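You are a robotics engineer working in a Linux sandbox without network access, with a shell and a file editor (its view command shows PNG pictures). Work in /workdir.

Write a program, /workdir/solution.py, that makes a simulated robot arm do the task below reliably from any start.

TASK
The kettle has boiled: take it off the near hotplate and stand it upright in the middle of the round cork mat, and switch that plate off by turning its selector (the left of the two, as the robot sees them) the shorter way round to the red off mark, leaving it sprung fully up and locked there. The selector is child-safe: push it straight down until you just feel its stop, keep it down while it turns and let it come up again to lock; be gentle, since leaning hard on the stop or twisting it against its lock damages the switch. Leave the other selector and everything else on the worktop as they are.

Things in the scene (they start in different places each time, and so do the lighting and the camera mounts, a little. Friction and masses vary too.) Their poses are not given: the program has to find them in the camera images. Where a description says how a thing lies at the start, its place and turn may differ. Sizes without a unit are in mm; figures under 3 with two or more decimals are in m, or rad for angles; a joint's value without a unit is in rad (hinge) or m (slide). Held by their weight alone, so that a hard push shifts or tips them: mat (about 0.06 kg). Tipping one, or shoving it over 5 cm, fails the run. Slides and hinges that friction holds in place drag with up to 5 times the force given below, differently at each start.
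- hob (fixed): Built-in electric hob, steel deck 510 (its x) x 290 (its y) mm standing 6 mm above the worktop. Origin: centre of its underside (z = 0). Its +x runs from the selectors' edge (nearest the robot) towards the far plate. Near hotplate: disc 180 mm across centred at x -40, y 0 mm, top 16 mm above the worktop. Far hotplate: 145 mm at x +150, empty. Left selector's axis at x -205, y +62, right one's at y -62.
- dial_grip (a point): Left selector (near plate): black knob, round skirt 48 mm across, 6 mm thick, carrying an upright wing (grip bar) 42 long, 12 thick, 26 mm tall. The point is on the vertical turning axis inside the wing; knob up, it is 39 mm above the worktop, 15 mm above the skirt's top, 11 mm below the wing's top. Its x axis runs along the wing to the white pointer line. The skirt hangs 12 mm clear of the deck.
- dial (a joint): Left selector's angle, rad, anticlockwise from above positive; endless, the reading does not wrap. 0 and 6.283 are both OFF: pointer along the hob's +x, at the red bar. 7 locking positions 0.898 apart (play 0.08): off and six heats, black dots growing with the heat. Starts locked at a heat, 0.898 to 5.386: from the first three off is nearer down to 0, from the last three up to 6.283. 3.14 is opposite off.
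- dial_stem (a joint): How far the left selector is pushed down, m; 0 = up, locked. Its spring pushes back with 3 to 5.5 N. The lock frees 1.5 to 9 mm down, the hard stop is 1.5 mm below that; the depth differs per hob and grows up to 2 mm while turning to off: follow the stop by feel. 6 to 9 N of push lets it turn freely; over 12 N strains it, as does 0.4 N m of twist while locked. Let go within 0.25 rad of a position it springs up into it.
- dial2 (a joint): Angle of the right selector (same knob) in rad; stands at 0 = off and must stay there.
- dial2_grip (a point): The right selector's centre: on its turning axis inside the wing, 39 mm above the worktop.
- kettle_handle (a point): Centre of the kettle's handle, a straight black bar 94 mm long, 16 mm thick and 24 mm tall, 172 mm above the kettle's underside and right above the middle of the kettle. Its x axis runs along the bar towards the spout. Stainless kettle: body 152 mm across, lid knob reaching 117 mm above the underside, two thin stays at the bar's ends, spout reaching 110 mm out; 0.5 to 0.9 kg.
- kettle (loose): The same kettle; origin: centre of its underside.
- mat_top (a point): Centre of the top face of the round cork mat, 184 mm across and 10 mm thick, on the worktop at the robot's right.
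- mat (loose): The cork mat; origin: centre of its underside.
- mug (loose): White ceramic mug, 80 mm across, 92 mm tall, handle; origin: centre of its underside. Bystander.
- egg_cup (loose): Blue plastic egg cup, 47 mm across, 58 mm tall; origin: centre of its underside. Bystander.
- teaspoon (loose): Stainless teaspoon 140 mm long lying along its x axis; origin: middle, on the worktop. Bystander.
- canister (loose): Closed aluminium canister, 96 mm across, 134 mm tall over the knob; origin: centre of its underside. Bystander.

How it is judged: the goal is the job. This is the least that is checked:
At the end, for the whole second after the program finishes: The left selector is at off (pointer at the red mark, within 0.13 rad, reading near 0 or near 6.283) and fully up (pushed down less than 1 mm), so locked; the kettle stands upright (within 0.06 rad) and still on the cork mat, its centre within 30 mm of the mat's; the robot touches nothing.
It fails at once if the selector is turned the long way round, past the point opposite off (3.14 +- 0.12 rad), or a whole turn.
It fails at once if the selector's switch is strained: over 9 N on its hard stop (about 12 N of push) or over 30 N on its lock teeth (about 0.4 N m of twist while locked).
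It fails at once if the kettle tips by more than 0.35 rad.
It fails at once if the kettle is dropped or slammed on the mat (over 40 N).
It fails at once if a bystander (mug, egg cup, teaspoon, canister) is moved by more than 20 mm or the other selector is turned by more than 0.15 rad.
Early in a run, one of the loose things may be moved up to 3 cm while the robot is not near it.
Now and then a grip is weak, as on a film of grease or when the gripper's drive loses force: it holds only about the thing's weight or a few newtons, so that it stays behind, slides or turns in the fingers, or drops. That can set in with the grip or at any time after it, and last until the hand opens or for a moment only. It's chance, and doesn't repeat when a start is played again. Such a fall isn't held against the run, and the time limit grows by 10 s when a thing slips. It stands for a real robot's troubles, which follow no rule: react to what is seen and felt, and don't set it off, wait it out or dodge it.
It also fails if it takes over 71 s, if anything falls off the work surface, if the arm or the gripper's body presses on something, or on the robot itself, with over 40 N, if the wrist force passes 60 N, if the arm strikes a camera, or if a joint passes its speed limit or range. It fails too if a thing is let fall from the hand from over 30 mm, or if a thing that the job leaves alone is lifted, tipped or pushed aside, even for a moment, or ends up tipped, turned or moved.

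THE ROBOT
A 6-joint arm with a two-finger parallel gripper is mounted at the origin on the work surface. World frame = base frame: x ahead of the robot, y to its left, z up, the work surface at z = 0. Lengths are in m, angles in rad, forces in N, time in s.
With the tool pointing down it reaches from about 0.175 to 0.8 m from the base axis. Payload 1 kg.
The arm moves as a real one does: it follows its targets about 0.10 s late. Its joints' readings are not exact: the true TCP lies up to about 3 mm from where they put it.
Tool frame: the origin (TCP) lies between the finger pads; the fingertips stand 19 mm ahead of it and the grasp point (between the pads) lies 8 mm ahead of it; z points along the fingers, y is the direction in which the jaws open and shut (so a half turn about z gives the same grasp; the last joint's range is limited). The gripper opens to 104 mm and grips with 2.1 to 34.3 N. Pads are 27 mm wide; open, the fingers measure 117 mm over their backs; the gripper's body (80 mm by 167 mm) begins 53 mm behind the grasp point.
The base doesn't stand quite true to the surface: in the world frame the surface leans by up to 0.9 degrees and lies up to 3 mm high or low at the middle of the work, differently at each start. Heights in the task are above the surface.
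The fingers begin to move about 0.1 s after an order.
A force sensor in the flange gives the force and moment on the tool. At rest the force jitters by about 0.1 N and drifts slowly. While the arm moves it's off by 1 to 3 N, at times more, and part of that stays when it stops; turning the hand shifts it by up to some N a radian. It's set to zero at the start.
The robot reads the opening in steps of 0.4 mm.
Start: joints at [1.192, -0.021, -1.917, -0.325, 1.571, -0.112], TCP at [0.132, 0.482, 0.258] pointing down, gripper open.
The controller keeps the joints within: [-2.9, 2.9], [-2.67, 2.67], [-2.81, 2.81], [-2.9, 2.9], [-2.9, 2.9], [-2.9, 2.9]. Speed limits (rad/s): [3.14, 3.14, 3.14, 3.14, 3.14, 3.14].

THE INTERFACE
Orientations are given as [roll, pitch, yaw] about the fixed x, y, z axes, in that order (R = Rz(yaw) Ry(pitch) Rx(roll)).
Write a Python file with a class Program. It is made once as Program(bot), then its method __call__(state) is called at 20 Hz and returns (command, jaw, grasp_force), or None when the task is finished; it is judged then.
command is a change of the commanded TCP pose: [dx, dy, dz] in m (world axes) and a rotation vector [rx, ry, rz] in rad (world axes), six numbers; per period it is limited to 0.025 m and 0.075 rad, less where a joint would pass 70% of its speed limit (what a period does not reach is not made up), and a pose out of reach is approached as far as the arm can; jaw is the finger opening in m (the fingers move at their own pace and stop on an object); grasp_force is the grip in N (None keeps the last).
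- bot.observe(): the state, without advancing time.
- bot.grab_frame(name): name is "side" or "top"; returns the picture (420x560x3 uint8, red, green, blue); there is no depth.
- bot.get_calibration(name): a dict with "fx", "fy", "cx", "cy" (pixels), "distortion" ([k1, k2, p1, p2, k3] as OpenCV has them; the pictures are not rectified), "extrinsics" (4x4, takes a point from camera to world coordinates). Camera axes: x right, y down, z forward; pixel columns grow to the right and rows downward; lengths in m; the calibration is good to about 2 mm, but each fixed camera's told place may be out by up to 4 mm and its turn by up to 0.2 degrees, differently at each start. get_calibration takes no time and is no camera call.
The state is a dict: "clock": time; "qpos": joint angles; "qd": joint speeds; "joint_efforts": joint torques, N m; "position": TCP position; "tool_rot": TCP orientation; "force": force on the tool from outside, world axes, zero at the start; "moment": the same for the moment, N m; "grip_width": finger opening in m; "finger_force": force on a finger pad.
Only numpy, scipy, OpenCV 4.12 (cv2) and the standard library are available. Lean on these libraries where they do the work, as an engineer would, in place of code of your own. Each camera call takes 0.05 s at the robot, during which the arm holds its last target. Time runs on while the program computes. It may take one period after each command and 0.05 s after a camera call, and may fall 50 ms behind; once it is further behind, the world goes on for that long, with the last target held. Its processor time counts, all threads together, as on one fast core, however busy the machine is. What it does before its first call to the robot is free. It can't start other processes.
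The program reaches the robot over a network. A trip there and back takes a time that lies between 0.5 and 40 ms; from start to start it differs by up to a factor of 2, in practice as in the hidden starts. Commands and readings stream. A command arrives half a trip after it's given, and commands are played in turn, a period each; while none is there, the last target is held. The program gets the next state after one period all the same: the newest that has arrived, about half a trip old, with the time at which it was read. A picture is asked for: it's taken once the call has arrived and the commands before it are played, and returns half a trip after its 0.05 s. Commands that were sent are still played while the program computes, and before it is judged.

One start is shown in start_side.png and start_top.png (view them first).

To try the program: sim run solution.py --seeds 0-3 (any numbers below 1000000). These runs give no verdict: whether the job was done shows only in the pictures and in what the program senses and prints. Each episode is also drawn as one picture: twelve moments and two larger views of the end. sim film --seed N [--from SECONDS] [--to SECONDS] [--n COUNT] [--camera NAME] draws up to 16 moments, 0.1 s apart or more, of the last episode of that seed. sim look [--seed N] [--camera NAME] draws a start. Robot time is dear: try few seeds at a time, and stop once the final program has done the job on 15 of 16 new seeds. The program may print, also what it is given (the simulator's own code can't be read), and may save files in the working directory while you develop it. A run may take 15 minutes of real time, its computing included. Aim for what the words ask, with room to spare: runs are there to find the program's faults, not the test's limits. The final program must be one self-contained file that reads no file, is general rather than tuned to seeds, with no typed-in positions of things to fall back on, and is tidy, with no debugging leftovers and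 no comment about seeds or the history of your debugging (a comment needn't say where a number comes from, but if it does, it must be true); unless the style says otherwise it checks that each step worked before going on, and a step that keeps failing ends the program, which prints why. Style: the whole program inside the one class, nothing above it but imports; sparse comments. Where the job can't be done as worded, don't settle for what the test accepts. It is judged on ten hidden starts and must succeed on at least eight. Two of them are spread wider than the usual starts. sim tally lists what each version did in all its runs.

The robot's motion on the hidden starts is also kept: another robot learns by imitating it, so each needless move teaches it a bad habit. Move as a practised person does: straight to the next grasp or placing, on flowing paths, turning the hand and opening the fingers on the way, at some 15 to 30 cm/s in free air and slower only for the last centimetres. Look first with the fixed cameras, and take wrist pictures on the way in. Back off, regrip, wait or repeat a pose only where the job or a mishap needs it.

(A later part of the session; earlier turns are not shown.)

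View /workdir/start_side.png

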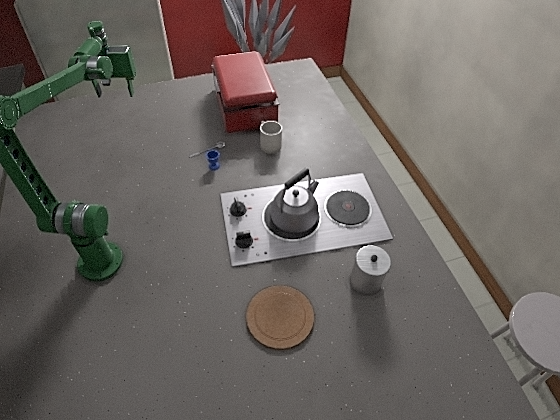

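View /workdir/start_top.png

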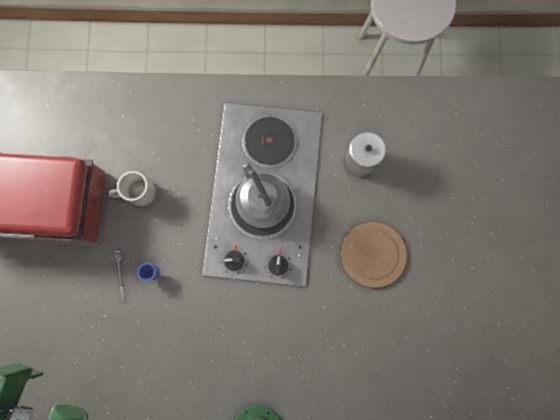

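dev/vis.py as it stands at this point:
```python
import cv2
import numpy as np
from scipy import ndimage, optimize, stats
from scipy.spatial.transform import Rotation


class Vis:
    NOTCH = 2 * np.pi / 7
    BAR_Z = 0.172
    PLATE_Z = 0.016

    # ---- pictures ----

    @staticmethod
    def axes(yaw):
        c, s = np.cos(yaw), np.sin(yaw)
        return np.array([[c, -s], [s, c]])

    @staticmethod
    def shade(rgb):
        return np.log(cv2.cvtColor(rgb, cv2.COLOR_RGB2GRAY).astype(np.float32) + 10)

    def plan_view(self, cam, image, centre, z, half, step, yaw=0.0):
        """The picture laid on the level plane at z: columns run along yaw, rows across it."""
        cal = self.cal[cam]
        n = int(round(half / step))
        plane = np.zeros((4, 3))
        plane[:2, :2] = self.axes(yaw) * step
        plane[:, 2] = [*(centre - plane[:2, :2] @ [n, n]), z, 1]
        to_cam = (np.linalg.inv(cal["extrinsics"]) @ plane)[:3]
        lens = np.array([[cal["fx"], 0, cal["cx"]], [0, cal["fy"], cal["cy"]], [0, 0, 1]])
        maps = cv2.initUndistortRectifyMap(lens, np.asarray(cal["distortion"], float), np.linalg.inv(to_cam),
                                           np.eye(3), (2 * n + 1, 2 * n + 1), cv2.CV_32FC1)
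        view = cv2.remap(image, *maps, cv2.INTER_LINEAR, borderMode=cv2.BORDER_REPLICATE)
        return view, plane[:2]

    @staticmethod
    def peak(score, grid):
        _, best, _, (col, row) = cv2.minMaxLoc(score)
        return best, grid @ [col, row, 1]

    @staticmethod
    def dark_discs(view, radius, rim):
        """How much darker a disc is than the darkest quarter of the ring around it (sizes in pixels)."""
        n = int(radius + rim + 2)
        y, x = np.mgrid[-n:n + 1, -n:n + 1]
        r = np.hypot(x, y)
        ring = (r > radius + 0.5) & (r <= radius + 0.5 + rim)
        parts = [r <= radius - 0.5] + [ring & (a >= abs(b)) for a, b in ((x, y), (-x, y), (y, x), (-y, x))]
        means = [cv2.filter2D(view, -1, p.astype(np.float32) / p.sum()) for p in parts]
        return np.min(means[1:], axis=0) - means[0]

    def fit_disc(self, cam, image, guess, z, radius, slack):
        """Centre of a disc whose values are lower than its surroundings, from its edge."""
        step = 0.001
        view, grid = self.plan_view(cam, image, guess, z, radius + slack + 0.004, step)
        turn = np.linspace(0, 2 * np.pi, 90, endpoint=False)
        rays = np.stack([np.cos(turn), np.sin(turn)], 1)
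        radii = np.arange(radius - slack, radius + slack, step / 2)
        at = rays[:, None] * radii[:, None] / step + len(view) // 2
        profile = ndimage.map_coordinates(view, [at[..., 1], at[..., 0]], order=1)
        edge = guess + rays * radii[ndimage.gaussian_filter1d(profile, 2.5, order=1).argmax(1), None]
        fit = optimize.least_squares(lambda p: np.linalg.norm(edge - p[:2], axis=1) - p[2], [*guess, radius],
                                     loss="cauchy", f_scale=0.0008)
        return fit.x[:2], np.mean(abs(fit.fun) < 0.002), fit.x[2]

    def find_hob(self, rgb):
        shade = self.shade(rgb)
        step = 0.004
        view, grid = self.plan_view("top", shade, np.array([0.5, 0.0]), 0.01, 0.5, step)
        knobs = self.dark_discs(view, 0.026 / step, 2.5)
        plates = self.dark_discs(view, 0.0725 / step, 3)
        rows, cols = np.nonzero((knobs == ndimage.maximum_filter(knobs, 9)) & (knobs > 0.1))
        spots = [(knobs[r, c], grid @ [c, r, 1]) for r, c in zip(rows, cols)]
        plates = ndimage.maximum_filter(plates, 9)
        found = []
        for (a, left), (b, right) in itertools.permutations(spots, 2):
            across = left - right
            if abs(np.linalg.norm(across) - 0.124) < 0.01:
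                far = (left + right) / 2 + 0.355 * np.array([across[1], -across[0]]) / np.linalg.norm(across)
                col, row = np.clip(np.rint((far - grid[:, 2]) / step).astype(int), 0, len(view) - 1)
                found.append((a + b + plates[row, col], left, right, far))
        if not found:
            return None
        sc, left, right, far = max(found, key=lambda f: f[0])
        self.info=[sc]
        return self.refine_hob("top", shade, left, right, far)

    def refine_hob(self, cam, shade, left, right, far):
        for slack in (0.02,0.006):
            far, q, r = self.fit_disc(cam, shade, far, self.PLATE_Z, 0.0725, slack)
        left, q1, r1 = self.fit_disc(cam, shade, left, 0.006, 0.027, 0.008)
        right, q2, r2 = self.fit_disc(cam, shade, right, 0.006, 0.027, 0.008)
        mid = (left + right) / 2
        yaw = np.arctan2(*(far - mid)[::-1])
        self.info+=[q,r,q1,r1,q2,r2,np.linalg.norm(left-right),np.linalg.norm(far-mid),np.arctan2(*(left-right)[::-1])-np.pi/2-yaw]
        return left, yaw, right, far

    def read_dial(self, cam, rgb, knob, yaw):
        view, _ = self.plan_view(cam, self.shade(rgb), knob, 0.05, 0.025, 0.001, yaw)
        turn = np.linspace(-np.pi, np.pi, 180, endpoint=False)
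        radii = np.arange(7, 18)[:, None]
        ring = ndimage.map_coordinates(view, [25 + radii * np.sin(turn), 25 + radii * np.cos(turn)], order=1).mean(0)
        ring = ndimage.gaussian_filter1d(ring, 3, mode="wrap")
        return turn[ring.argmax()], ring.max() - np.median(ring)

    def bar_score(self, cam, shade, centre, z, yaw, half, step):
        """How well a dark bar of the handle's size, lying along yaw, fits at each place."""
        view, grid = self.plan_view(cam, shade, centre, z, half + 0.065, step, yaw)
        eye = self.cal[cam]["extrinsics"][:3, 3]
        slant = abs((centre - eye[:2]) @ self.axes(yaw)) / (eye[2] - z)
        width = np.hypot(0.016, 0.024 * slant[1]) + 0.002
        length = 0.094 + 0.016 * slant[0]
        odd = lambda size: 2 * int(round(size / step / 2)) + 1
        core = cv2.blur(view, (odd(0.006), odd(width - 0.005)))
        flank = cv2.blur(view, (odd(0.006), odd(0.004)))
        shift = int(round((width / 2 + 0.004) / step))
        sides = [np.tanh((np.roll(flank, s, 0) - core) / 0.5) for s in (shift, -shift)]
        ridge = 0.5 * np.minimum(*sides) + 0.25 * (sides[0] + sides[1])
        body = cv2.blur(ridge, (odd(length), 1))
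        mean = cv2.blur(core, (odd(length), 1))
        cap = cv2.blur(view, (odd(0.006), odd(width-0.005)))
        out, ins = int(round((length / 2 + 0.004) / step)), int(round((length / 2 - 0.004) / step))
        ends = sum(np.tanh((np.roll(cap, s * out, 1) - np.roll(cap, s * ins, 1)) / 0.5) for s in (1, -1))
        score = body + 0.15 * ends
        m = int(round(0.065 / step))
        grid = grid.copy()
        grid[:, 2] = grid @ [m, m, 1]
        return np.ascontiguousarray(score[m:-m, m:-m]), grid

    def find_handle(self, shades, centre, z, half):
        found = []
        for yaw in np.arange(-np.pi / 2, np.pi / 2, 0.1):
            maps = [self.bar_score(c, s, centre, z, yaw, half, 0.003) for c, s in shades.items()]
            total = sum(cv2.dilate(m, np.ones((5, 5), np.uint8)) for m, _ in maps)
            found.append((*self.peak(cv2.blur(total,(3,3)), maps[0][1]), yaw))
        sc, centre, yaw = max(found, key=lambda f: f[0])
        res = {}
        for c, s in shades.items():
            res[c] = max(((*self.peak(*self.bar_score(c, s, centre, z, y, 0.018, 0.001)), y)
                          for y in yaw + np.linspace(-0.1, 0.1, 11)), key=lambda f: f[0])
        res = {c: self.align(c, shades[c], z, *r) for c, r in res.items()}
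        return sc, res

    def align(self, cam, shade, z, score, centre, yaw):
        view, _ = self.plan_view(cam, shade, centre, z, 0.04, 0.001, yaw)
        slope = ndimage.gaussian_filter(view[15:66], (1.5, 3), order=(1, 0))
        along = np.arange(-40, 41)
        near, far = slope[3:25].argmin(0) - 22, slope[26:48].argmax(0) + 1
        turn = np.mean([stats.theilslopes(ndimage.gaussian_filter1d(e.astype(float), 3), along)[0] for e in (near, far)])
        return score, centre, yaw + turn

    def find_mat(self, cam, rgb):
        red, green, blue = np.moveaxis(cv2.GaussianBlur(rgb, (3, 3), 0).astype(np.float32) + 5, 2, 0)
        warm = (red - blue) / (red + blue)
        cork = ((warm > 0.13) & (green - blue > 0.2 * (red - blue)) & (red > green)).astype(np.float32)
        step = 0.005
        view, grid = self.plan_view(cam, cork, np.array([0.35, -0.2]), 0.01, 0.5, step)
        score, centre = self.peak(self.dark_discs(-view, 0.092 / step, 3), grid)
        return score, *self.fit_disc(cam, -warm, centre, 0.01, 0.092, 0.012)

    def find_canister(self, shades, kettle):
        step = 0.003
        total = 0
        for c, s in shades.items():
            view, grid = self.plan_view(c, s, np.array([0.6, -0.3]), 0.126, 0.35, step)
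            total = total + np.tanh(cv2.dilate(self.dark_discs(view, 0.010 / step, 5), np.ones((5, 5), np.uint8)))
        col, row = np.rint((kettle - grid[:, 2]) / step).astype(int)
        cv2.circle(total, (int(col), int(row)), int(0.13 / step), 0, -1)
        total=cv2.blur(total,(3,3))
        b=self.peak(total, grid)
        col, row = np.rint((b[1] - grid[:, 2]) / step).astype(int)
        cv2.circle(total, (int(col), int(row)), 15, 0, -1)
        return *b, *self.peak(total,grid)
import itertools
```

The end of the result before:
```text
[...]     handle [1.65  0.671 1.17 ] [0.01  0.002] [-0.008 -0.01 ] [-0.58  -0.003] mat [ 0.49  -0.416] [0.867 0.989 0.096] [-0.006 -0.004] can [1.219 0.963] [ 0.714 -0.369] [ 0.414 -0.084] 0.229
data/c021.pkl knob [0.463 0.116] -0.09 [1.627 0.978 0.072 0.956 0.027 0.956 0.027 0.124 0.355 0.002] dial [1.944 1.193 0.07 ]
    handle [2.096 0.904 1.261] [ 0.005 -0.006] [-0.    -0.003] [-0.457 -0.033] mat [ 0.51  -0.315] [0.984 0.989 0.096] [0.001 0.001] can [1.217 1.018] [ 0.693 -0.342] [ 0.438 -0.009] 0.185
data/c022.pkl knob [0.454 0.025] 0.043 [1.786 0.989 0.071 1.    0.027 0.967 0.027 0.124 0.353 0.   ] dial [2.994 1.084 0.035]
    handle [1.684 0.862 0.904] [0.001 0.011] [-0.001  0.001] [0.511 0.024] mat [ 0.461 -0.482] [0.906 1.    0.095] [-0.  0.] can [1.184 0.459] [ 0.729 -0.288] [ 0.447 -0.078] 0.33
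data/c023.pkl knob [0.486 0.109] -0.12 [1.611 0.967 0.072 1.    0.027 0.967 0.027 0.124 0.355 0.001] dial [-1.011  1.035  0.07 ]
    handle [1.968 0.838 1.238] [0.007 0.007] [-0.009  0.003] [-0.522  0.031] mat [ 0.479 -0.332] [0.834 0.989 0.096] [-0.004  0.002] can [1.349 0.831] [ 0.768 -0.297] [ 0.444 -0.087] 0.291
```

```bash
cd /workdir; cat > dev/exp1.py <<'E'
import sys,pickle
import numpy as np
from scipy.spatial.transform import Rotation
E
sed -e 's/^import itertools//' dev/vis.py >> dev/exp1.py; cat >> dev/exp1.py <<'E'
import itertools,os
class Program(Vis):
    def __init__(s,bot):
        s.bot=bot; s.cal={c:bot.get_calibration(c) for c in('top','side')}
        s.st=bot.observe(); s.p=s.st['position'].copy(); s.R=Rotation.from_euler('xyz',s.st['tool_rot']); s.yaw=s.st['tool_rot'][2]
        s.jaw=0.104; s.f=30; s.log=[]; s.tag=''; s.g=s.run()
    def __call__(s,st):
        s.st=st
        s.log.append(dict(st,p=s.p.copy(),yaw=s.yaw,tag=s.tag,jaw=s.jaw))
        r=next(s.g,None)
        if r is None: pickle.dump(s.log,open('/workdir/log%d.pkl'%len([f for f in os.listdir('/workdir') if f.startswith('log')]),'wb'))
        return r
    def step(s,p,yaw):
        R=Rotation.from_euler('xyz',[np.pi,0,yaw]); c=np.r_[p-s.p,(R*s.R.inv()).as_rotvec()]
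        s.p=np.array(p,float); s.R=R; s.yaw=yaw
        return c,s.jaw,s.f
    def mv(s,p,yaw,T):
        p0,y0=s.p.copy(),s.yaw; n=int(T*20)
        for i in range(1,n+1):
            u=i/n; u=u*u*(3-2*u)
            yield s.step(p0+u*(np.array(p)-p0),y0+u*(yaw-y0))
    def wait(s,T):
        for i in range(int(T*20)): yield s.step(s.p,s.yaw)
    def run(s):
        im={c:s.bot.grab_frame(c) for c in s.cal}; sh={c:s.shade(im[c]) for c in im}
        knob,h,_,_=s.find_hob(im['top']); a,_=s.read_dial('top',im['top'],knob,h); a=round(a/s.NOTCH)*s.NOTCH
        near=knob+s.axes(h)@[0.165,-0.062]
        _,res=s.find_handle(sh,near,0.188,0.07); _,k,ky=res['top']
        print(knob,h,a,k,ky)
        s.tag='go'; s.jaw=0.07
        yield from s.mv([*k,0.25],ky,2.8)
        yield from s.mv([*k,0.194],ky,0.7)
        s.tag='grip'; s.jaw=0; s.f=34
        yield from s.wait(1.2)
        mat=s.find_mat('top',s.bot.grab_frame('top'))[1]
        s.tag='lift'
        yield from s.mv([*k,0.25],ky,0.9)
        s.tag='carry'
        yield from s.mv([*mat,0.25],ky-0.5,2)
        yield from s.mv([*mat,0.2],s.yaw,0.7)
        s.tag='place'
        yield from s.wait(0.3)
        f0=s.st['force'][2]
        while s.st['force'][2]-f0<6 and s.p[2]>0.17: yield s.step(s.p-[0,0,0.0005],s.yaw)
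        yield from s.wait(0.5)
        s.tag='open'; s.jaw=0.05
        yield from s.wait(0.6)
        yield from s.mv([*mat,0.26],s.yaw,0.7)
        s.tag='go2'
        yield from s.mv([*knob,0.25],h+a,2.8)
        yield from s.mv([*knob,0.09],h+a,1.2)
        yield from s.wait(0.5)
        s.tag='air'
        yield from s.mv([*knob,0.09],h,3.5)
        yield from s.wait(0.7)
        yield from s.mv([*knob,0.09],h+a,3.5)
        yield from s.wait(0.7)
        s.tag='down'; s.jaw=0.035
        yield from s.mv([*knob,0.053],h+a,1)
        yield from s.wait(0.4)
        s.tag='close'; s.jaw=0; s.f=4
        yield from s.wait(1.5)
        s.tag='press'
        f0=s.st['force'][2]
        while s.st['force'][2]-f0<8 and s.p[2]>0.02: yield s.step(s.p-[0,0,0.00025],s.yaw)
        yield from s.wait(0.7)
        s.tag='up'
        while s.p[2]<0.05: yield s.step(s.p+[0,0,0.0005],s.yaw)
        s.jaw=0.04
        yield from s.wait(0.5)
E
cat > dev/plot.py <<'E'
import pickle,sys,numpy as np,cv2
def plot(L,out,t0=0,t1=99):
    L=[l for l in L if t0<=l['clock']<=t1]
    A=lambda k:np.array([l[k] for l in L],float)
    t=A('clock')
    P=[('force',A('force')),('moment',A('moment')),('pos-cmd mm',(A('position')-A('p'))*1e3),('z, zcmd mm',np.c_[A('position')[:,2],A('p')[:,2]]*1e3),('xy-xy0',(A('p')[:,:2]-A('p')[len(L)//2,:2])*1e3),('yaw',np.c_[A('yaw'),A('qpos')[:,0]-A('qpos')[:,5]]),('width,fingerF',np.c_[A('grip_width')*1e3,A('finger_force')])]
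    W,H=1500,190; im=np.full((H*len(P),W,3),255,'u1')
    X=60+(t-t[0])/(t[-1]-t[0])*(W-70)
    for i,(n,Y) in enumerate(P):
        lo,hi=Y.min(),Y.max()+1e-9; f=lambda y:(i*H+H-12-(y-lo)/(hi-lo)*(H-30))
        for v in np.linspace(lo,hi,5):
            cv2.line(im,(60,int(f(v))),(W,int(f(v))),(220,220,220)); cv2.putText(im,'%.3g'%v,(0,int(f(v))+4),0,0.4,(0,0,0))
        for j in range(Y.shape[1]): cv2.polylines(im,[np.c_[X,f(Y[:,j])].astype('i4')],False,[(0,0,255),(0,150,0),(255,0,0)][j],1,cv2.LINE_AA)
        cv2.putText(im,n,(70,i*H+14),0,0.5,(0,0,0))
    for k in range(1,len(L)):
        if L[k]['tag']!=L[k-1]['tag']:
            cv2.line(im,(int(X[k]),0),(int(X[k]),len(im)),(180,180,180)); cv2.putText(im,'%s %.1f'%(L[k]['tag'],t[k]),(int(X[k]),H+30+k%4*12),0,0.4,(0,0,0))
    cv2.imwrite(out,im)
if __name__=='__main__': plot(pickle.load(open(sys.argv[1],'rb')),'pics/p.png',*map(float,sys.argv[2:]))
E
sim run dev/exp1.py --seeds 0; python3 dev/plot.py log0.pkl
```

View /workdir/pics/p.png

```text
seed 0: ran (35.45 s, 0.05 s of it while the program computed)
  peaks (forces smoothed over 0.04 s; joint_speed as a share of its limit): {'wrist_N': 17.28, 'joint_speed': 0.38}
  printed:
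    [0.48913744 0.07518875] -0.1493336625531511 2.6927937030769655 [ 0.65347602 -0.00631674] 0.18584928976036352
seed 0 drawn, picture: /workdir/pics/film_25_0.png
1 run
```

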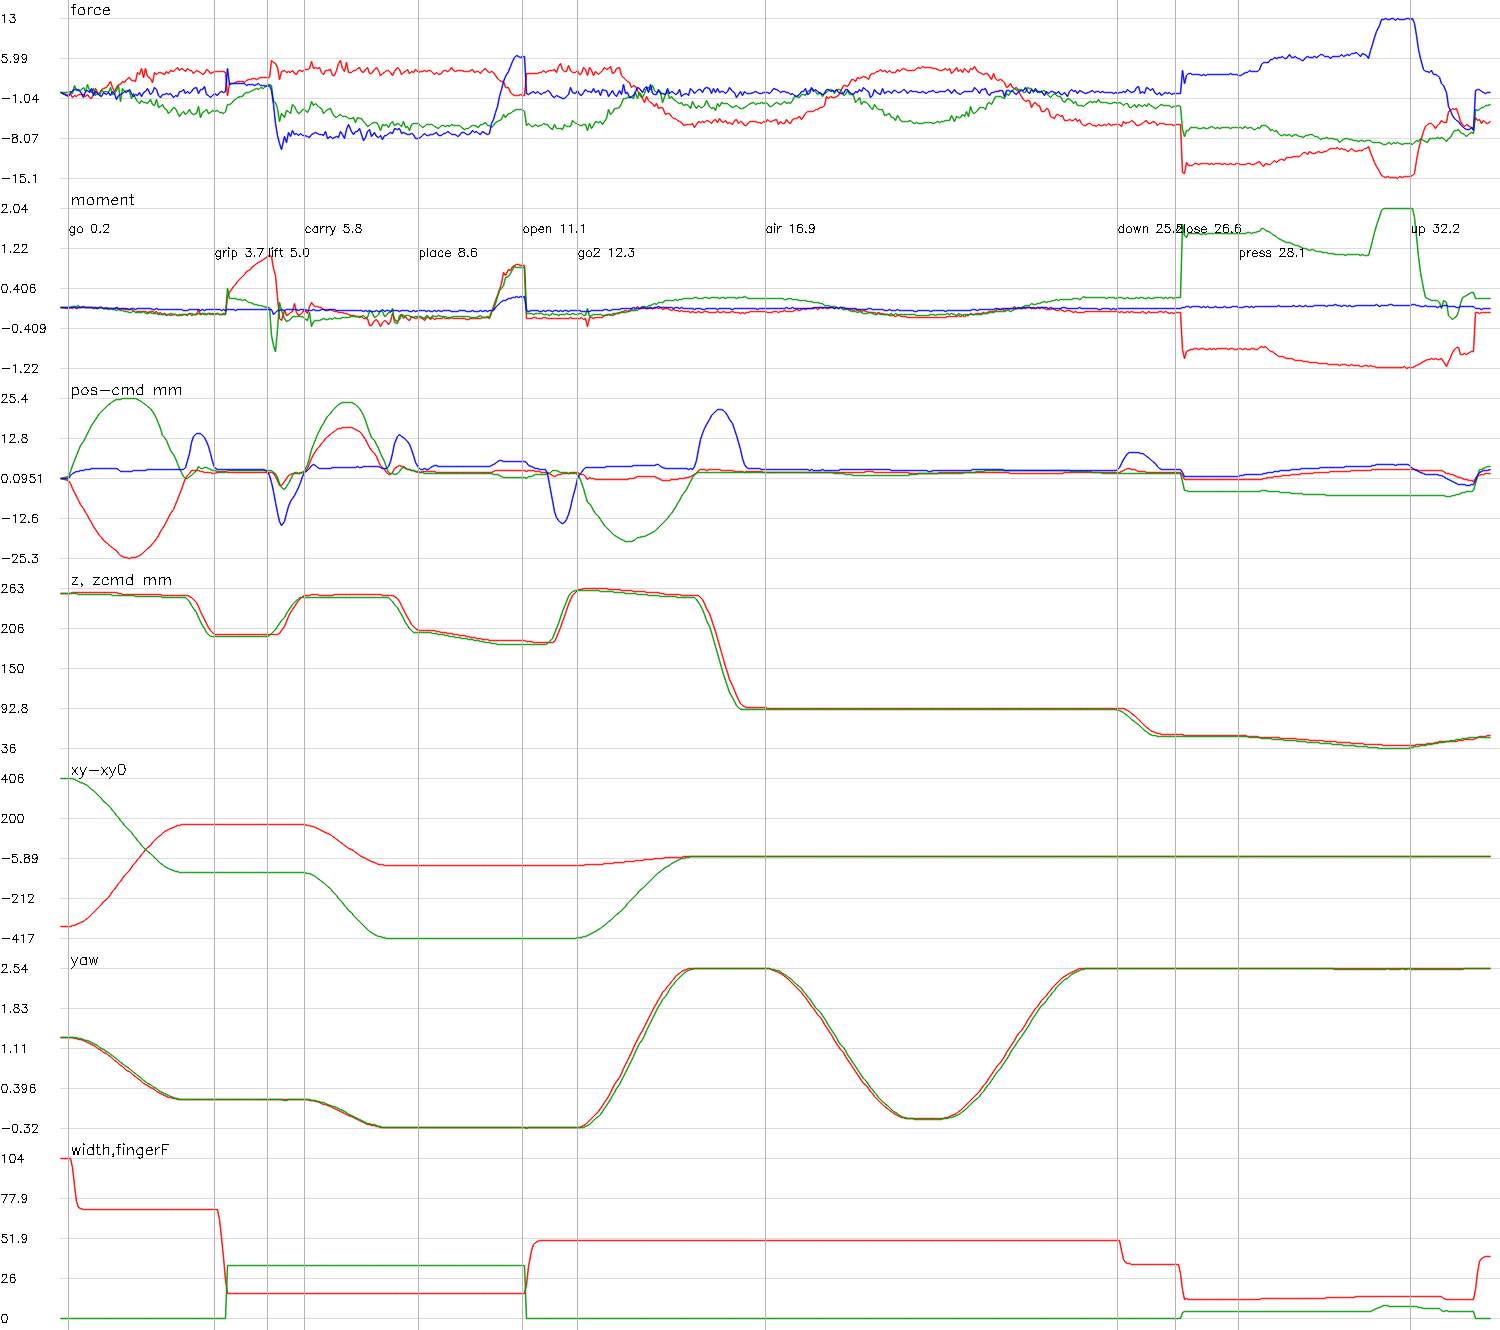

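```bash
cd /workdir; cat > dev/pr.py <<'E'
import pickle,sys,numpy as np
np.set_printoptions(precision=2,suppress=True,linewidth=220,floatmode='fixed')
L=pickle.load(open(sys.argv[1],'rb')); a,b,k=float(sys.argv[2]),float(sys.argv[3]),int(sys.argv[4])
for l in [l for l in L if a<=l['clock']<=b][::k]:
    print('%.2f %-6s'%(l['clock'],l['tag']),'cmd',l['p']*1e3,'d',(l['position']-l['p'])*1e3,'F',l['force'],'M',l['moment'],'yaw %.3f %.3f w %.1f ff %.1f'%(l['yaw'],l['tool_rot'][2],l['grip_width']*1e3,l['finger_force']))
E
python3 dev/pr.py log0.pkl 26.3 34 2; python3 dev/pr.py log0.pkl 16.5 21 4;python3 dev/pr.py log0.pkl 9.8 11.5 2
```

View /workdir/pics/film_25_0.png

```text
26.30 down   cmd [489.14  75.19  53.00] d [1.85 1.55 2.82] F [-5.46 -2.21 -0.60] M [-0.08  0.21 -0.02] yaw 2.543 2.533 w 34.9 ff 0.0
26.40 down   cmd [489.14  75.19  53.00] d [1.92 1.57 2.75] F [-5.70 -2.36 -0.15] M [-0.08  0.21 -0.02] yaw 2.543 2.534 w 34.9 ff 0.0
26.50 down   cmd [489.14  75.19  53.00] d [1.93 1.58 2.77] F [-5.74 -2.41 -0.06] M [-0.11  0.21 -0.01] yaw 2.543 2.534 w 34.9 ff 0.0
26.60 down   cmd [489.14  75.19  53.00] d [1.94 1.57 2.77] F [-5.80 -2.55 -0.23] M [-0.10  0.20 -0.02] yaw 2.543 2.533 w 34.9 ff 0.0
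26.70 close  cmd [489.14  75.19  53.00] d [1.94 1.58 2.77] F [-5.64 -2.38 -0.24] M [-0.10  0.21 -0.01] yaw 2.543 2.533 w 34.9 ff 0.0
26.80 close  cmd [489.14  75.19  53.00] d [ 0.99 -1.14  1.89] F [-14.12  -6.51   3.78] M [-0.85  1.69  0.01] yaw 2.543 2.532 w 18.6 ff 3.9
26.90 close  cmd [489.14  75.19  53.00] d [-0.33 -3.92  0.48] F [-12.43  -6.70   2.90] M [-0.88  1.44  0.02] yaw 2.543 2.528 w 12.5 ff 4.0
27.00 close  cmd [489.14  75.19  53.00] d [-0.39 -4.07  0.43] F [-12.88  -6.15   3.21] M [-0.84  1.52  0.02] yaw 2.543 2.527 w 12.1 ff 4.0
27.10 close  cmd [489.14  75.19  53.00] d [-0.40 -4.07  0.42] F [-12.60  -6.22   3.07] M [-0.84  1.51  0.03] yaw 2.543 2.527 w 12.1 ff 4.0
27.20 close  cmd [489.14  75.19  53.00] d [-0.38 -4.05  0.43] F [-12.75  -6.40   3.13] M [-0.84  1.51  0.02] yaw 2.543 2.527 w 12.1 ff 4.0
27.30 close  cmd [489.14  75.19  53.00] d [-0.37 -4.06  0.43] F [-12.53  -6.26   3.04] M [-0.83  1.52  0.02] yaw 2.543 2.527 w 12.1 ff 4.0
27.40 close  cmd [489.14  75.19  53.00] d [-0.37 -4.06  0.44] F [-12.52  -6.33   3.08] M [-0.84  1.51  0.02] yaw 2.543 2.527 w 12.1 ff 4.0
27.50 close  cmd [489.14  75.19  53.00] d [-0.39 -4.06  0.42] F [-12.55  -6.13   3.00] M [-0.84  1.51  0.02] yaw 2.543 2.527 w 12.1 ff 4.0
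27.60 close  cmd [489.14  75.19  53.00] d [-0.38 -4.06  0.44] F [-12.59  -6.35   3.10] M [-0.84  1.52  0.03] yaw 2.543 2.527 w 12.1 ff 4.0
27.70 close  cmd [489.14  75.19  53.00] d [-0.38 -4.08  0.43] F [-12.56  -6.37   3.06] M [-0.84  1.52  0.01] yaw 2.543 2.527 w 12.1 ff 4.0
27.80 close  cmd [489.14  75.19  53.00] d [-0.38 -4.07  0.42] F [-12.60  -6.20   3.13] M [-0.82  1.51  0.02] yaw 2.543 2.527 w 12.1 ff 4.0
27.90 close  cmd [489.14  75.19  53.00] d [-0.38 -4.07  0.43] F [-12.77  -6.31   3.13] M [-0.84  1.52  0.01] yaw 2.543 2.527 w 12.1 ff 4.0
28.00 close  cmd [489.14  75.19  53.00] d [-0.39 -4.07  0.42] F [-12.66  -6.19   3.13] M [-0.83  1.52  0.03] yaw 2.543 2.527 w 12.1 ff 4.0
28.10 close  cmd [489.14  75.19  53.00] d [-0.39 -4.07  0.43] F [-12.57  -6.24   3.18] M [-0.85  1.52  0.03] yaw 2.543 2.527 w 12.1 ff 4.0
28.20 press  cmd [489.14  75.19  52.50] d [-0.38 -4.06  0.90] F [-12.74  -6.22   2.98] M [-0.82  1.52  0.02] yaw 2.543 2.527 w 12.1 ff 4.0
28.30 press  cmd [489.14  75.19  52.00] d [-0.37 -4.07  1.06] F [-12.72  -6.03   3.43] M [-0.83  1.51  0.02] yaw 2.543 2.527 w 12.1 ff 4.0
28.40 press  cmd [489.14  75.19  51.50] d [-0.38 -4.06  1.08] F [-12.55  -6.30   3.78] M [-0.84  1.53  0.01] yaw 2.543 2.527 w 12.1 ff 4.0
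28.50 press  cmd [489.14  75.19  51.00] d [-0.37 -4.05  1.12] F [-12.66  -6.63   3.69] M [-0.83  1.54  0.02] yaw 2.543 2.527 w 12.1 ff 4.0
28.60 press  cmd [489.14  75.19  50.50] d [-0.36 -4.07  1.14] F [-12.38  -6.31   3.56] M [-0.84  1.55  0.03] yaw 2.543 2.527 w 12.1 ff 4.0
28.70 press  cmd [489.14  75.19  50.00] d [-0.27 -3.94  1.26] F [-12.80  -5.88   4.92] M [-0.78  1.63  0.03] yaw 2.543 2.527 w 12.5 ff 4.0
28.80 press  cmd [489.14  75.19  49.50] d [ 0.01 -3.96  1.60] F [-12.57  -5.91   5.28] M [-0.80  1.58  0.03] yaw 2.543 2.527 w 12.9 ff 4.0
28.90 press  cmd [489.14  75.19  49.00] d [ 0.21 -4.04  1.82] F [-12.73  -6.73   5.72] M [-0.89  1.54  0.02] yaw 2.543 2.527 w 12.9 ff 4.0
29.00 press  cmd [489.14  75.19  48.50] d [ 0.44 -4.17  2.06] F [-12.00  -6.93   6.00] M [-0.92  1.47  0.03] yaw 2.543 2.527 w 12.9 ff 4.0
29.10 press  cmd [489.14  75.19  48.00] d [ 0.65 -4.30  2.26] F [-12.06  -7.29   6.09] M [-0.98  1.42  0.04] yaw 2.543 2.527 w 12.9 ff 4.0
29.20 press  cmd [489.14  75.19  47.50] d [ 0.81 -4.42  2.42] F [-11.80  -7.68   6.19] M [-1.00  1.38  0.03] yaw 2.543 2.527 w 12.9 ff 4.0
29.30 press  cmd [489.14  75.19  47.00] d [ 0.97 -4.56  2.56] F [-11.53  -7.59   5.89] M [-1.02  1.34  0.03] yaw 2.543 2.526 w 12.9 ff 4.0
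29.40 press  cmd [489.14  75.19  46.50] d [ 1.11 -4.69  2.70] F [-11.45  -7.76   6.06] M [-1.04  1.31  0.04] yaw 2.543 2.526 w 12.9 ff 4.0
29.50 press  cmd [489.14  75.19  46.00] d [ 1.23 -4.81  2.79] F [-11.27  -7.52   6.24] M [-1.07  1.28  0.03] yaw 2.543 2.526 w 12.9 ff 4.0
29.60 press  cmd [489.14  75.19  45.50] d [ 1.35 -4.91  2.90] F [-11.39  -7.82   5.87] M [-1.07  1.25  0.05] yaw 2.543 2.526 w 12.9 ff 4.0
29.70 press  cmd [489.14  75.19  45.00] d [ 1.47 -5.01  2.99] F [-10.61  -7.98   5.61] M [-1.10  1.21  0.04] yaw 2.543 2.526 w 12.9 ff 4.0
29.80 press  cmd [489.14  75.19  44.50] d [ 1.57 -5.08  3.08] F [-10.94  -7.64   6.28] M [-1.09  1.19  0.03] yaw 2.543 2.526 w 12.9 ff 4.0
29.90 press  cmd [489.14  75.19  44.00] d [ 1.66 -5.13  3.16] F [-10.88  -7.54   6.00] M [-1.10  1.18  0.03] yaw 2.543 2.526 w 12.9 ff 4.0
30.00 press  cmd [489.14  75.19  43.50] d [ 1.75 -5.18  3.22] F [-10.69  -7.87   6.15] M [-1.12  1.16  0.05] yaw 2.543 2.526 w 12.9 ff 4.0
30.10 press  cmd [489.14  75.19  43.00] d [ 1.84 -5.23  3.29] F [-10.54  -8.36   6.62] M [-1.14  1.15  0.04] yaw 2.543 2.526 w 12.9 ff 4.0
30.20 press  cmd [489.14  75.19  42.50] d [ 1.91 -5.27  3.35] F [-10.40  -8.09   6.33] M [-1.13  1.13  0.04] yaw 2.543 2.526 w 12.9 ff 4.0
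30.30 press  cmd [489.14  75.19  42.00] d [ 1.98 -5.30  3.39] F [-10.11  -8.24   6.33] M [-1.14  1.11  0.05] yaw 2.543 2.526 w 13.3 ff 4.0
30.40 press  cmd [489.14  75.19  41.50] d [ 2.06 -5.34  3.45] F [-9.94 -8.24  6.24] M [-1.16  1.10  0.05] yaw 2.543 2.526 w 13.3 ff 4.0
30.50 press  cmd [489.14  75.19  41.00] d [ 2.12 -5.35  3.50] F [-9.82 -8.30  6.25] M [-1.15  1.09  0.05] yaw 2.543 2.526 w 13.3 ff 4.0
30.60 press  cmd [489.14  75.19  40.50] d [ 2.18 -5.39  3.54] F [-9.85 -8.60  6.57] M [-1.16  1.09  0.04] yaw 2.543 2.526 w 13.3 ff 4.0
30.70 press  cmd [489.14  75.19  40.00] d [ 2.25 -5.39  3.60] F [-10.09  -8.24   6.52] M [-1.16  1.07  0.04] yaw 2.543 2.526 w 13.3 ff 4.0
30.80 press  cmd [489.14  75.19  39.50] d [ 2.30 -5.43  3.63] F [-10.19  -8.40   6.42] M [-1.17  1.09  0.05] yaw 2.543 2.525 w 13.3 ff 4.0
30.90 press  cmd [489.14  75.19  39.00] d [ 2.37 -5.43  3.68] F [-10.19  -8.58   6.81] M [-1.17  1.09  0.04] yaw 2.543 2.525 w 13.3 ff 4.0
31.00 press  cmd [489.14  75.19  38.50] d [ 2.42 -5.44  3.71] F [-10.23  -8.73   6.67] M [-1.18  1.08  0.05] yaw 2.543 2.525 w 13.6 ff 4.0
31.10 press  cmd [489.14  75.19  38.00] d [ 2.47 -5.45  3.75] F [-10.32  -8.55   6.79] M [-1.18  1.08  0.05] yaw 2.543 2.525 w 13.6 ff 4.0
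31.20 press  cmd [489.14  75.19  37.50] d [ 2.53 -5.46  3.79] F [-9.90 -8.49  6.41] M [-1.18  1.07  0.05] yaw 2.543 2.525 w 13.6 ff 4.0
31.30 press  cmd [489.14  75.19  37.00] d [ 2.59 -5.48  3.88] F [-10.62  -8.57   7.36] M [-1.18  1.21  0.05] yaw 2.543 2.525 w 13.6 ff 4.5
31.40 press  cmd [489.14  75.19  36.50] d [ 2.67 -5.46  4.12] F [-12.30  -8.85   9.58] M [-1.19  1.53  0.06] yaw 2.543 2.526 w 13.6 ff 5.6
31.50 press  cmd [489.14  75.19  36.00] d [ 2.77 -5.48  4.42] F [-13.96  -8.95  11.75] M [-1.22  1.86  0.04] yaw 2.543 2.526 w 13.6 ff 7.0
31.60 press  cmd [489.14  75.19  36.00] d [ 2.81 -5.50  4.26] F [-14.91  -9.16  12.81] M [-1.22  2.03  0.05] yaw 2.543 2.526 w 13.6 ff 7.8
31.70 press  cmd [489.14  75.19  36.00] d [ 2.78 -5.48  4.22] F [-14.85  -9.02  12.83] M [-1.22  2.03  0.05] yaw 2.543 2.526 w 13.6 ff 7.8
31.80 press  cmd [489.14  75.19  36.00] d [ 2.80 -5.49  4.24] F [-14.97  -9.25  12.98] M [-1.22  2.03  0.06] yaw 2.543 2.526 w 13.6 ff 7.8
31.90 press  cmd [489.14  75.19  36.00] d [ 2.78 -5.48  4.21] F [-15.02  -9.03  12.61] M [-1.21  2.04  0.06] yaw 2.543 2.526 w 13.6 ff 7.8
32.00 press  cmd [489.14  75.19  36.00] d [ 2.79 -5.49  4.23] F [-14.82  -9.01  12.82] M [-1.22  2.03  0.04] yaw 2.543 2.526 w 13.6 ff 7.8
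32.10 press  cmd [489.14  75.19  36.00] d [ 2.80 -5.49  4.23] F [-14.88  -9.09  12.75] M [-1.20  2.02  0.05] yaw 2.543 2.526 w 13.6 ff 7.8
32.20 press  cmd [489.14  75.19  36.00] d [ 2.78 -5.47  4.22] F [-14.85  -9.06  12.91] M [-1.22  2.03  0.06] yaw 2.543 2.526 w 13.6 ff 7.8
32.30 up     cmd [489.14  75.19  37.00] d [ 2.80 -5.49  3.23] F [-14.74  -9.16  12.96] M [-1.21  2.02  0.06] yaw 2.543 2.526 w 13.6 ff 7.8
32.40 up     cmd [489.14  75.19  38.00] d [ 2.70 -5.46  2.38] F [-12.02  -8.48   9.98] M [-1.18  1.45  0.05] yaw 2.543 2.526 w 13.6 ff 7.3
32.50 up     cmd [489.14  75.19  39.00] d [ 2.56 -5.45  1.77] F [-8.68 -8.13  5.88] M [-1.13  0.72  0.04] yaw 2.543 2.525 w 13.6 ff 6.7
32.60 up     cmd [489.14  75.19  40.00] d [ 2.44 -5.43  1.28] F [-6.07 -8.68  3.64] M [-1.07  0.21  0.04] yaw 2.543 2.525 w 13.6 ff 6.1
32.70 up     cmd [489.14  75.19  41.00] d [ 2.44 -5.45  1.15] F [-5.53 -8.12  3.51] M [-1.05  0.17  0.02] yaw 2.543 2.525 w 13.6 ff 6.1
32.80 up     cmd [489.14  75.19  42.00] d [ 2.42 -5.44  1.08] F [-5.81 -8.22  3.15] M [-1.05  0.16  0.03] yaw 2.543 2.525 w 13.6 ff 5.9
32.90 up     cmd [489.14  75.19  43.00] d [ 2.42 -5.45  1.05] F [-5.94 -8.03  2.99] M [-1.04  0.14  0.01] yaw 2.543 2.525 w 13.6 ff 5.9
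33.00 up     cmd [489.14  75.19  44.00] d [ 2.35 -5.44  0.94] F [-4.92 -7.94  1.45] M [-1.02 -0.02  0.03] yaw 2.543 2.525 w 13.6 ff 5.2
33.10 up     cmd [489.14  75.19  45.00] d [ 1.67 -5.85  0.06] F [-5.34 -8.76 -0.11] M [-1.19  0.11  0.04] yaw 2.543 2.525 w 12.1 ff 4.7
33.20 up     cmd [489.14  75.19  46.00] d [ 1.26 -5.70 -0.72] F [-3.22 -7.91 -3.22] M [-1.01 -0.20  0.03] yaw 2.543 2.525 w 12.1 ff 4.0
33.30 up     cmd [489.14  75.19  47.00] d [ 0.83 -5.42 -1.32] F [-3.02 -6.79 -4.58] M [-0.85 -0.20  0.02] yaw 2.543 2.525 w 12.1 ff 4.0
33.40 up     cmd [489.14  75.19  48.00] d [ 0.39 -5.09 -1.83] F [-3.86 -6.55 -5.11] M [-0.81 -0.08  0.02] yaw 2.543 2.525 w 12.1 ff 4.0
33.50 up     cmd [489.14  75.19  49.00] d [-0.10 -4.59 -1.99] F [-5.78 -7.21 -5.97] M [-0.94  0.21  0.02] yaw 2.543 2.525 w 12.1 ff 4.0
33.60 up     cmd [489.14  75.19  50.00] d [-0.49 -4.29 -2.26] F [-5.78 -7.75 -6.54] M [-0.94  0.26  0.02] yaw 2.543 2.526 w 12.1 ff 4.0
33.70 up     cmd [489.14  75.19  50.50] d [-0.80 -4.04 -2.05] F [-6.18 -7.13 -6.29] M [-0.89  0.31  0.02] yaw 2.543 2.526 w 12.1 ff 4.0
33.80 up     cmd [489.14  75.19  50.50] d [-0.01 -1.53 -0.54] F [-4.55 -3.01  0.27] M [-0.10  0.20 -0.01] yaw 2.543 2.527 w 18.2 ff 0.0
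33.90 up     cmd [489.14  75.19  50.50] d [1.02 2.77 1.70] F [-4.87 -3.03  0.38] M [-0.11  0.20 -0.00] yaw 2.543 2.534 w 36.4 ff 0.0
34.00 up     cmd [489.14  75.19  50.50] d [1.36 2.97 2.33] F [-5.04 -2.71 -0.08] M [-0.09  0.19 -0.01] yaw 2.543 2.536 w 39.4 ff 0.0
16.50 go2    cmd [489.14  75.19  90.00] d [2.20 1.73 3.15] F [-5.09 -2.04 -0.24] M [-0.08  0.19 -0.01] yaw 2.543 2.534 w 50.0 ff 0.0
16.70 go2    cmd [489.14  75.19  90.00] d [2.07 1.73 2.98] F [-5.37 -1.97 -0.20] M [-0.08  0.20 -0.01] yaw 2.543 2.534 w 50.0 ff 0.0
16.90 air    cmd [489.14  75.19  90.00] d [1.93 1.73 2.81] F [-4.87 -2.09 -0.09] M [-0.09  0.19 -0.01] yaw 2.537 2.533 w 50.0 ff 0.0
17.10 air    cmd [489.14  75.19  90.00] d [1.87 1.74 2.73] F [-4.89 -1.89  0.40] M [-0.08  0.18 -0.01] yaw 2.488 2.504 w 50.0 ff 0.0
17.30 air    cmd [489.14  75.19  90.00] d [1.86 1.73 2.71] F [-5.48 -1.67  0.05] M [-0.06  0.18 -0.01] yaw 2.394 2.431 w 50.0 ff 0.0
17.50 air    cmd [489.14  75.19  90.00] d [1.84 1.74 2.68] F [-4.81 -1.52 -0.23] M [-0.08  0.17  0.00] yaw 2.263 2.317 w 50.0 ff 0.0
17.70 air    cmd [489.14  75.19  90.00] d [1.85 1.73 2.66] F [-4.75 -0.47  0.16] M [-0.02  0.16 -0.01] yaw 2.101 2.169 w 50.0 ff 0.0
17.90 air    cmd [489.14  75.19  90.00] d [1.83 1.74 2.62] F [-3.33  0.21 -0.19] M [-0.02  0.13 -0.01] yaw 1.913 1.992 w 50.0 ff 0.0
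18.10 air    cmd [489.14  75.19  90.00] d [1.83 1.73 2.61] F [-3.14 -0.42  0.12] M [-0.03  0.11  0.00] yaw 1.705 1.793 w 50.0 ff 0.0
18.30 air    cmd [489.14  75.19  90.00] d [1.84 1.72 2.61] F [-0.72 -0.16  0.53] M [-0.01  0.06  0.01] yaw 1.484 1.578 w 50.0 ff 0.0
18.50 air    cmd [489.14  75.19  90.00] d [1.86 1.64 2.61] F [-1.03 -0.17  0.16] M [-0.01  0.03 -0.00] yaw 1.255 1.351 w 50.0 ff 0.0
18.70 air    cmd [489.14  75.19  90.00] d [1.90 1.39 2.64] F [ 1.14 -0.60 -0.33] M [-0.02 -0.03 -0.00] yaw 1.024 1.118 w 50.0 ff 0.0
18.90 air    cmd [489.14  75.19  90.00] d [1.94 1.09 2.65] F [ 2.13 -0.35 -0.20] M [-0.02 -0.08 -0.01] yaw 0.799 0.887 w 50.0 ff 0.0
19.10 air    cmd [489.14  75.19  90.00] d [1.97 0.97 2.68] F [ 2.34 -1.01  0.38] M [-0.03 -0.08 -0.03] yaw 0.583 0.666 w 50.0 ff 0.0
19.30 air    cmd [489.14  75.19  90.00] d [2.01 0.97 2.75] F [ 2.15 -2.18  0.04] M [-0.09 -0.09 -0.02] yaw 0.385 0.460 w 50.0 ff 0.0
19.50 air    cmd [489.14  75.19  90.00] d [1.97 0.96 2.70] F [ 3.66 -2.73 -0.02] M [-0.11 -0.13 -0.04] yaw 0.208 0.272 w 50.0 ff 0.0
19.70 air    cmd [489.14  75.19  90.00] d [1.93 0.96 2.65] F [ 3.83 -4.11 -0.32] M [-0.14 -0.13 -0.05] yaw 0.061 0.111 w 50.0 ff 0.0
19.90 air    cmd [489.14  75.19  90.00] d [1.90 0.95 2.63] F [ 3.46 -4.55  0.34] M [-0.16 -0.15 -0.04] yaw -0.052 -0.018 w 50.0 ff 0.0
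20.10 air    cmd [489.14  75.19  90.00] d [1.85 0.95 2.59] F [ 3.93 -5.14  0.09] M [-0.18 -0.13 -0.05] yaw -0.124 -0.110 w 50.0 ff 0.0
20.30 air    cmd [489.14  75.19  90.00] d [1.64 1.12 2.44] F [ 3.81 -5.07  0.26] M [-0.19 -0.13 -0.05] yaw -0.149 -0.155 w 50.0 ff 0.0
20.50 air    cmd [489.14  75.19  90.00] d [1.50 1.41 2.34] F [ 4.35 -5.46 -0.09] M [-0.20 -0.15 -0.05] yaw -0.149 -0.161 w 50.0 ff 0.0
20.70 air    cmd [489.14  75.19  90.00] d [1.44 1.56 2.33] F [ 4.35 -5.28 -0.17] M [-0.20 -0.15 -0.05] yaw -0.149 -0.160 w 50.0 ff 0.0
20.90 air    cmd [489.14  75.19  90.00] d [1.56 1.59 2.38] F [ 4.09 -5.33 -0.15] M [-0.19 -0.15 -0.06] yaw -0.149 -0.160 w 50.0 ff 0.0
9.80 place  cmd [ 446.35 -342.13  190.00] d [1.88 1.57 3.64] F [ 3.79 -6.02 -7.31] M [-0.22 -0.19 -0.08] yaw -0.314 -0.316 w 15.9 ff 33.9
9.90 place  cmd [ 446.35 -342.13  189.00] d [1.88 1.58 3.62] F [ 3.50 -5.89 -7.06] M [-0.21 -0.19 -0.07] yaw -0.314 -0.316 w 15.9 ff 33.9
10.00 place  cmd [ 446.35 -342.13  188.00] d [1.88 1.56 3.64] F [ 3.55 -6.23 -7.30] M [-0.22 -0.17 -0.07] yaw -0.314 -0.316 w 15.9 ff 33.9
10.10 place  cmd [ 446.35 -342.13  187.00] d [1.87 1.59 3.61] F [ 3.81 -5.67 -6.89] M [-0.19 -0.19 -0.07] yaw -0.314 -0.316 w 15.9 ff 33.9
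10.20 place  cmd [ 446.35 -342.13  186.00] d [1.86 1.58 3.59] F [ 3.68 -5.83 -7.50] M [-0.20 -0.18 -0.07] yaw -0.314 -0.316 w 15.9 ff 33.9
10.30 place  cmd [ 446.35 -342.13  185.00] d [1.99 1.42 3.95] F [ 3.67 -6.14 -5.57] M [-0.09 -0.08 -0.06] yaw -0.314 -0.315 w 15.9 ff 33.9
10.40 place  cmd [ 446.35 -342.13  184.00] d [2.34 1.21 4.82] F [ 2.91 -5.35 -3.54] M [0.14 0.09 0.00] yaw -0.314 -0.311 w 15.9 ff 33.9
10.50 place  cmd [ 446.35 -342.13  183.00] d [2.49 0.82 5.63] F [ 2.10 -5.00 -0.75] M [0.37 0.36 0.08] yaw -0.314 -0.312 w 15.9 ff 34.0
10.60 place  cmd [ 446.35 -342.13  183.00] d [2.31 0.22 5.40] F [ 1.89 -3.90  1.79] M [0.72 0.45 0.15] yaw -0.314 -0.314 w 15.9 ff 34.1
10.70 place  cmd [ 446.35 -342.13  183.00] d [2.33 0.24 5.38] F [ 0.79 -3.77  3.68] M [0.78 0.64 0.19] yaw -0.314 -0.315 w 15.9 ff 34.1
10.80 place  cmd [ 446.35 -342.13  183.00] d [2.35 0.23 5.38] F [-0.40 -3.40  5.36] M [0.84 0.77 0.21] yaw -0.314 -0.315 w 15.9 ff 34.1
10.90 place  cmd [ 446.35 -342.13  183.00] d [2.34 0.23 5.36] F [-0.58 -3.05  6.42] M [0.88 0.83 0.23] yaw -0.314 -0.315 w 15.9 ff 34.1
11.00 place  cmd [ 446.35 -342.13  183.00] d [2.35 0.23 5.37] F [-0.45 -3.11  6.07] M [0.87 0.82 0.23] yaw -0.314 -0.315 w 15.9 ff 34.1
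11.10 open   cmd [ 446.35 -342.13  183.00] d [2.35 0.23 5.37] F [-0.62 -3.36  6.29] M [0.87 0.83 0.22] yaw -0.314 -0.315 w 15.9 ff 34.1
11.20 open   cmd [ 446.35 -342.13  183.00] d [2.43 0.44 4.19] F [ 3.20 -5.54 -0.47] M [-0.21 -0.12 -0.07] yaw -0.314 -0.318 w 33.7 ff 0.0
11.30 open   cmd [ 446.35 -342.13  183.00] d [2.31 0.91 3.39] F [ 3.27 -6.02  0.05] M [-0.20 -0.14 -0.06] yaw -0.314 -0.318 w 47.8 ff 0.0
11.40 open   cmd [ 446.35 -342.13  183.00] d [2.10 1.12 3.01] F [ 3.32 -6.00  0.13] M [-0.21 -0.12 -0.06] yaw -0.314 -0.318 w 49.6 ff 0.0
11.50 open   cmd [ 446.35 -342.13  183.00] d [1.98 1.26 2.82] F [ 3.43 -5.81 -0.43] M [-0.22 -0.12 -0.07] yaw -0.314 -0.318 w 50.0 ff 0.0
```

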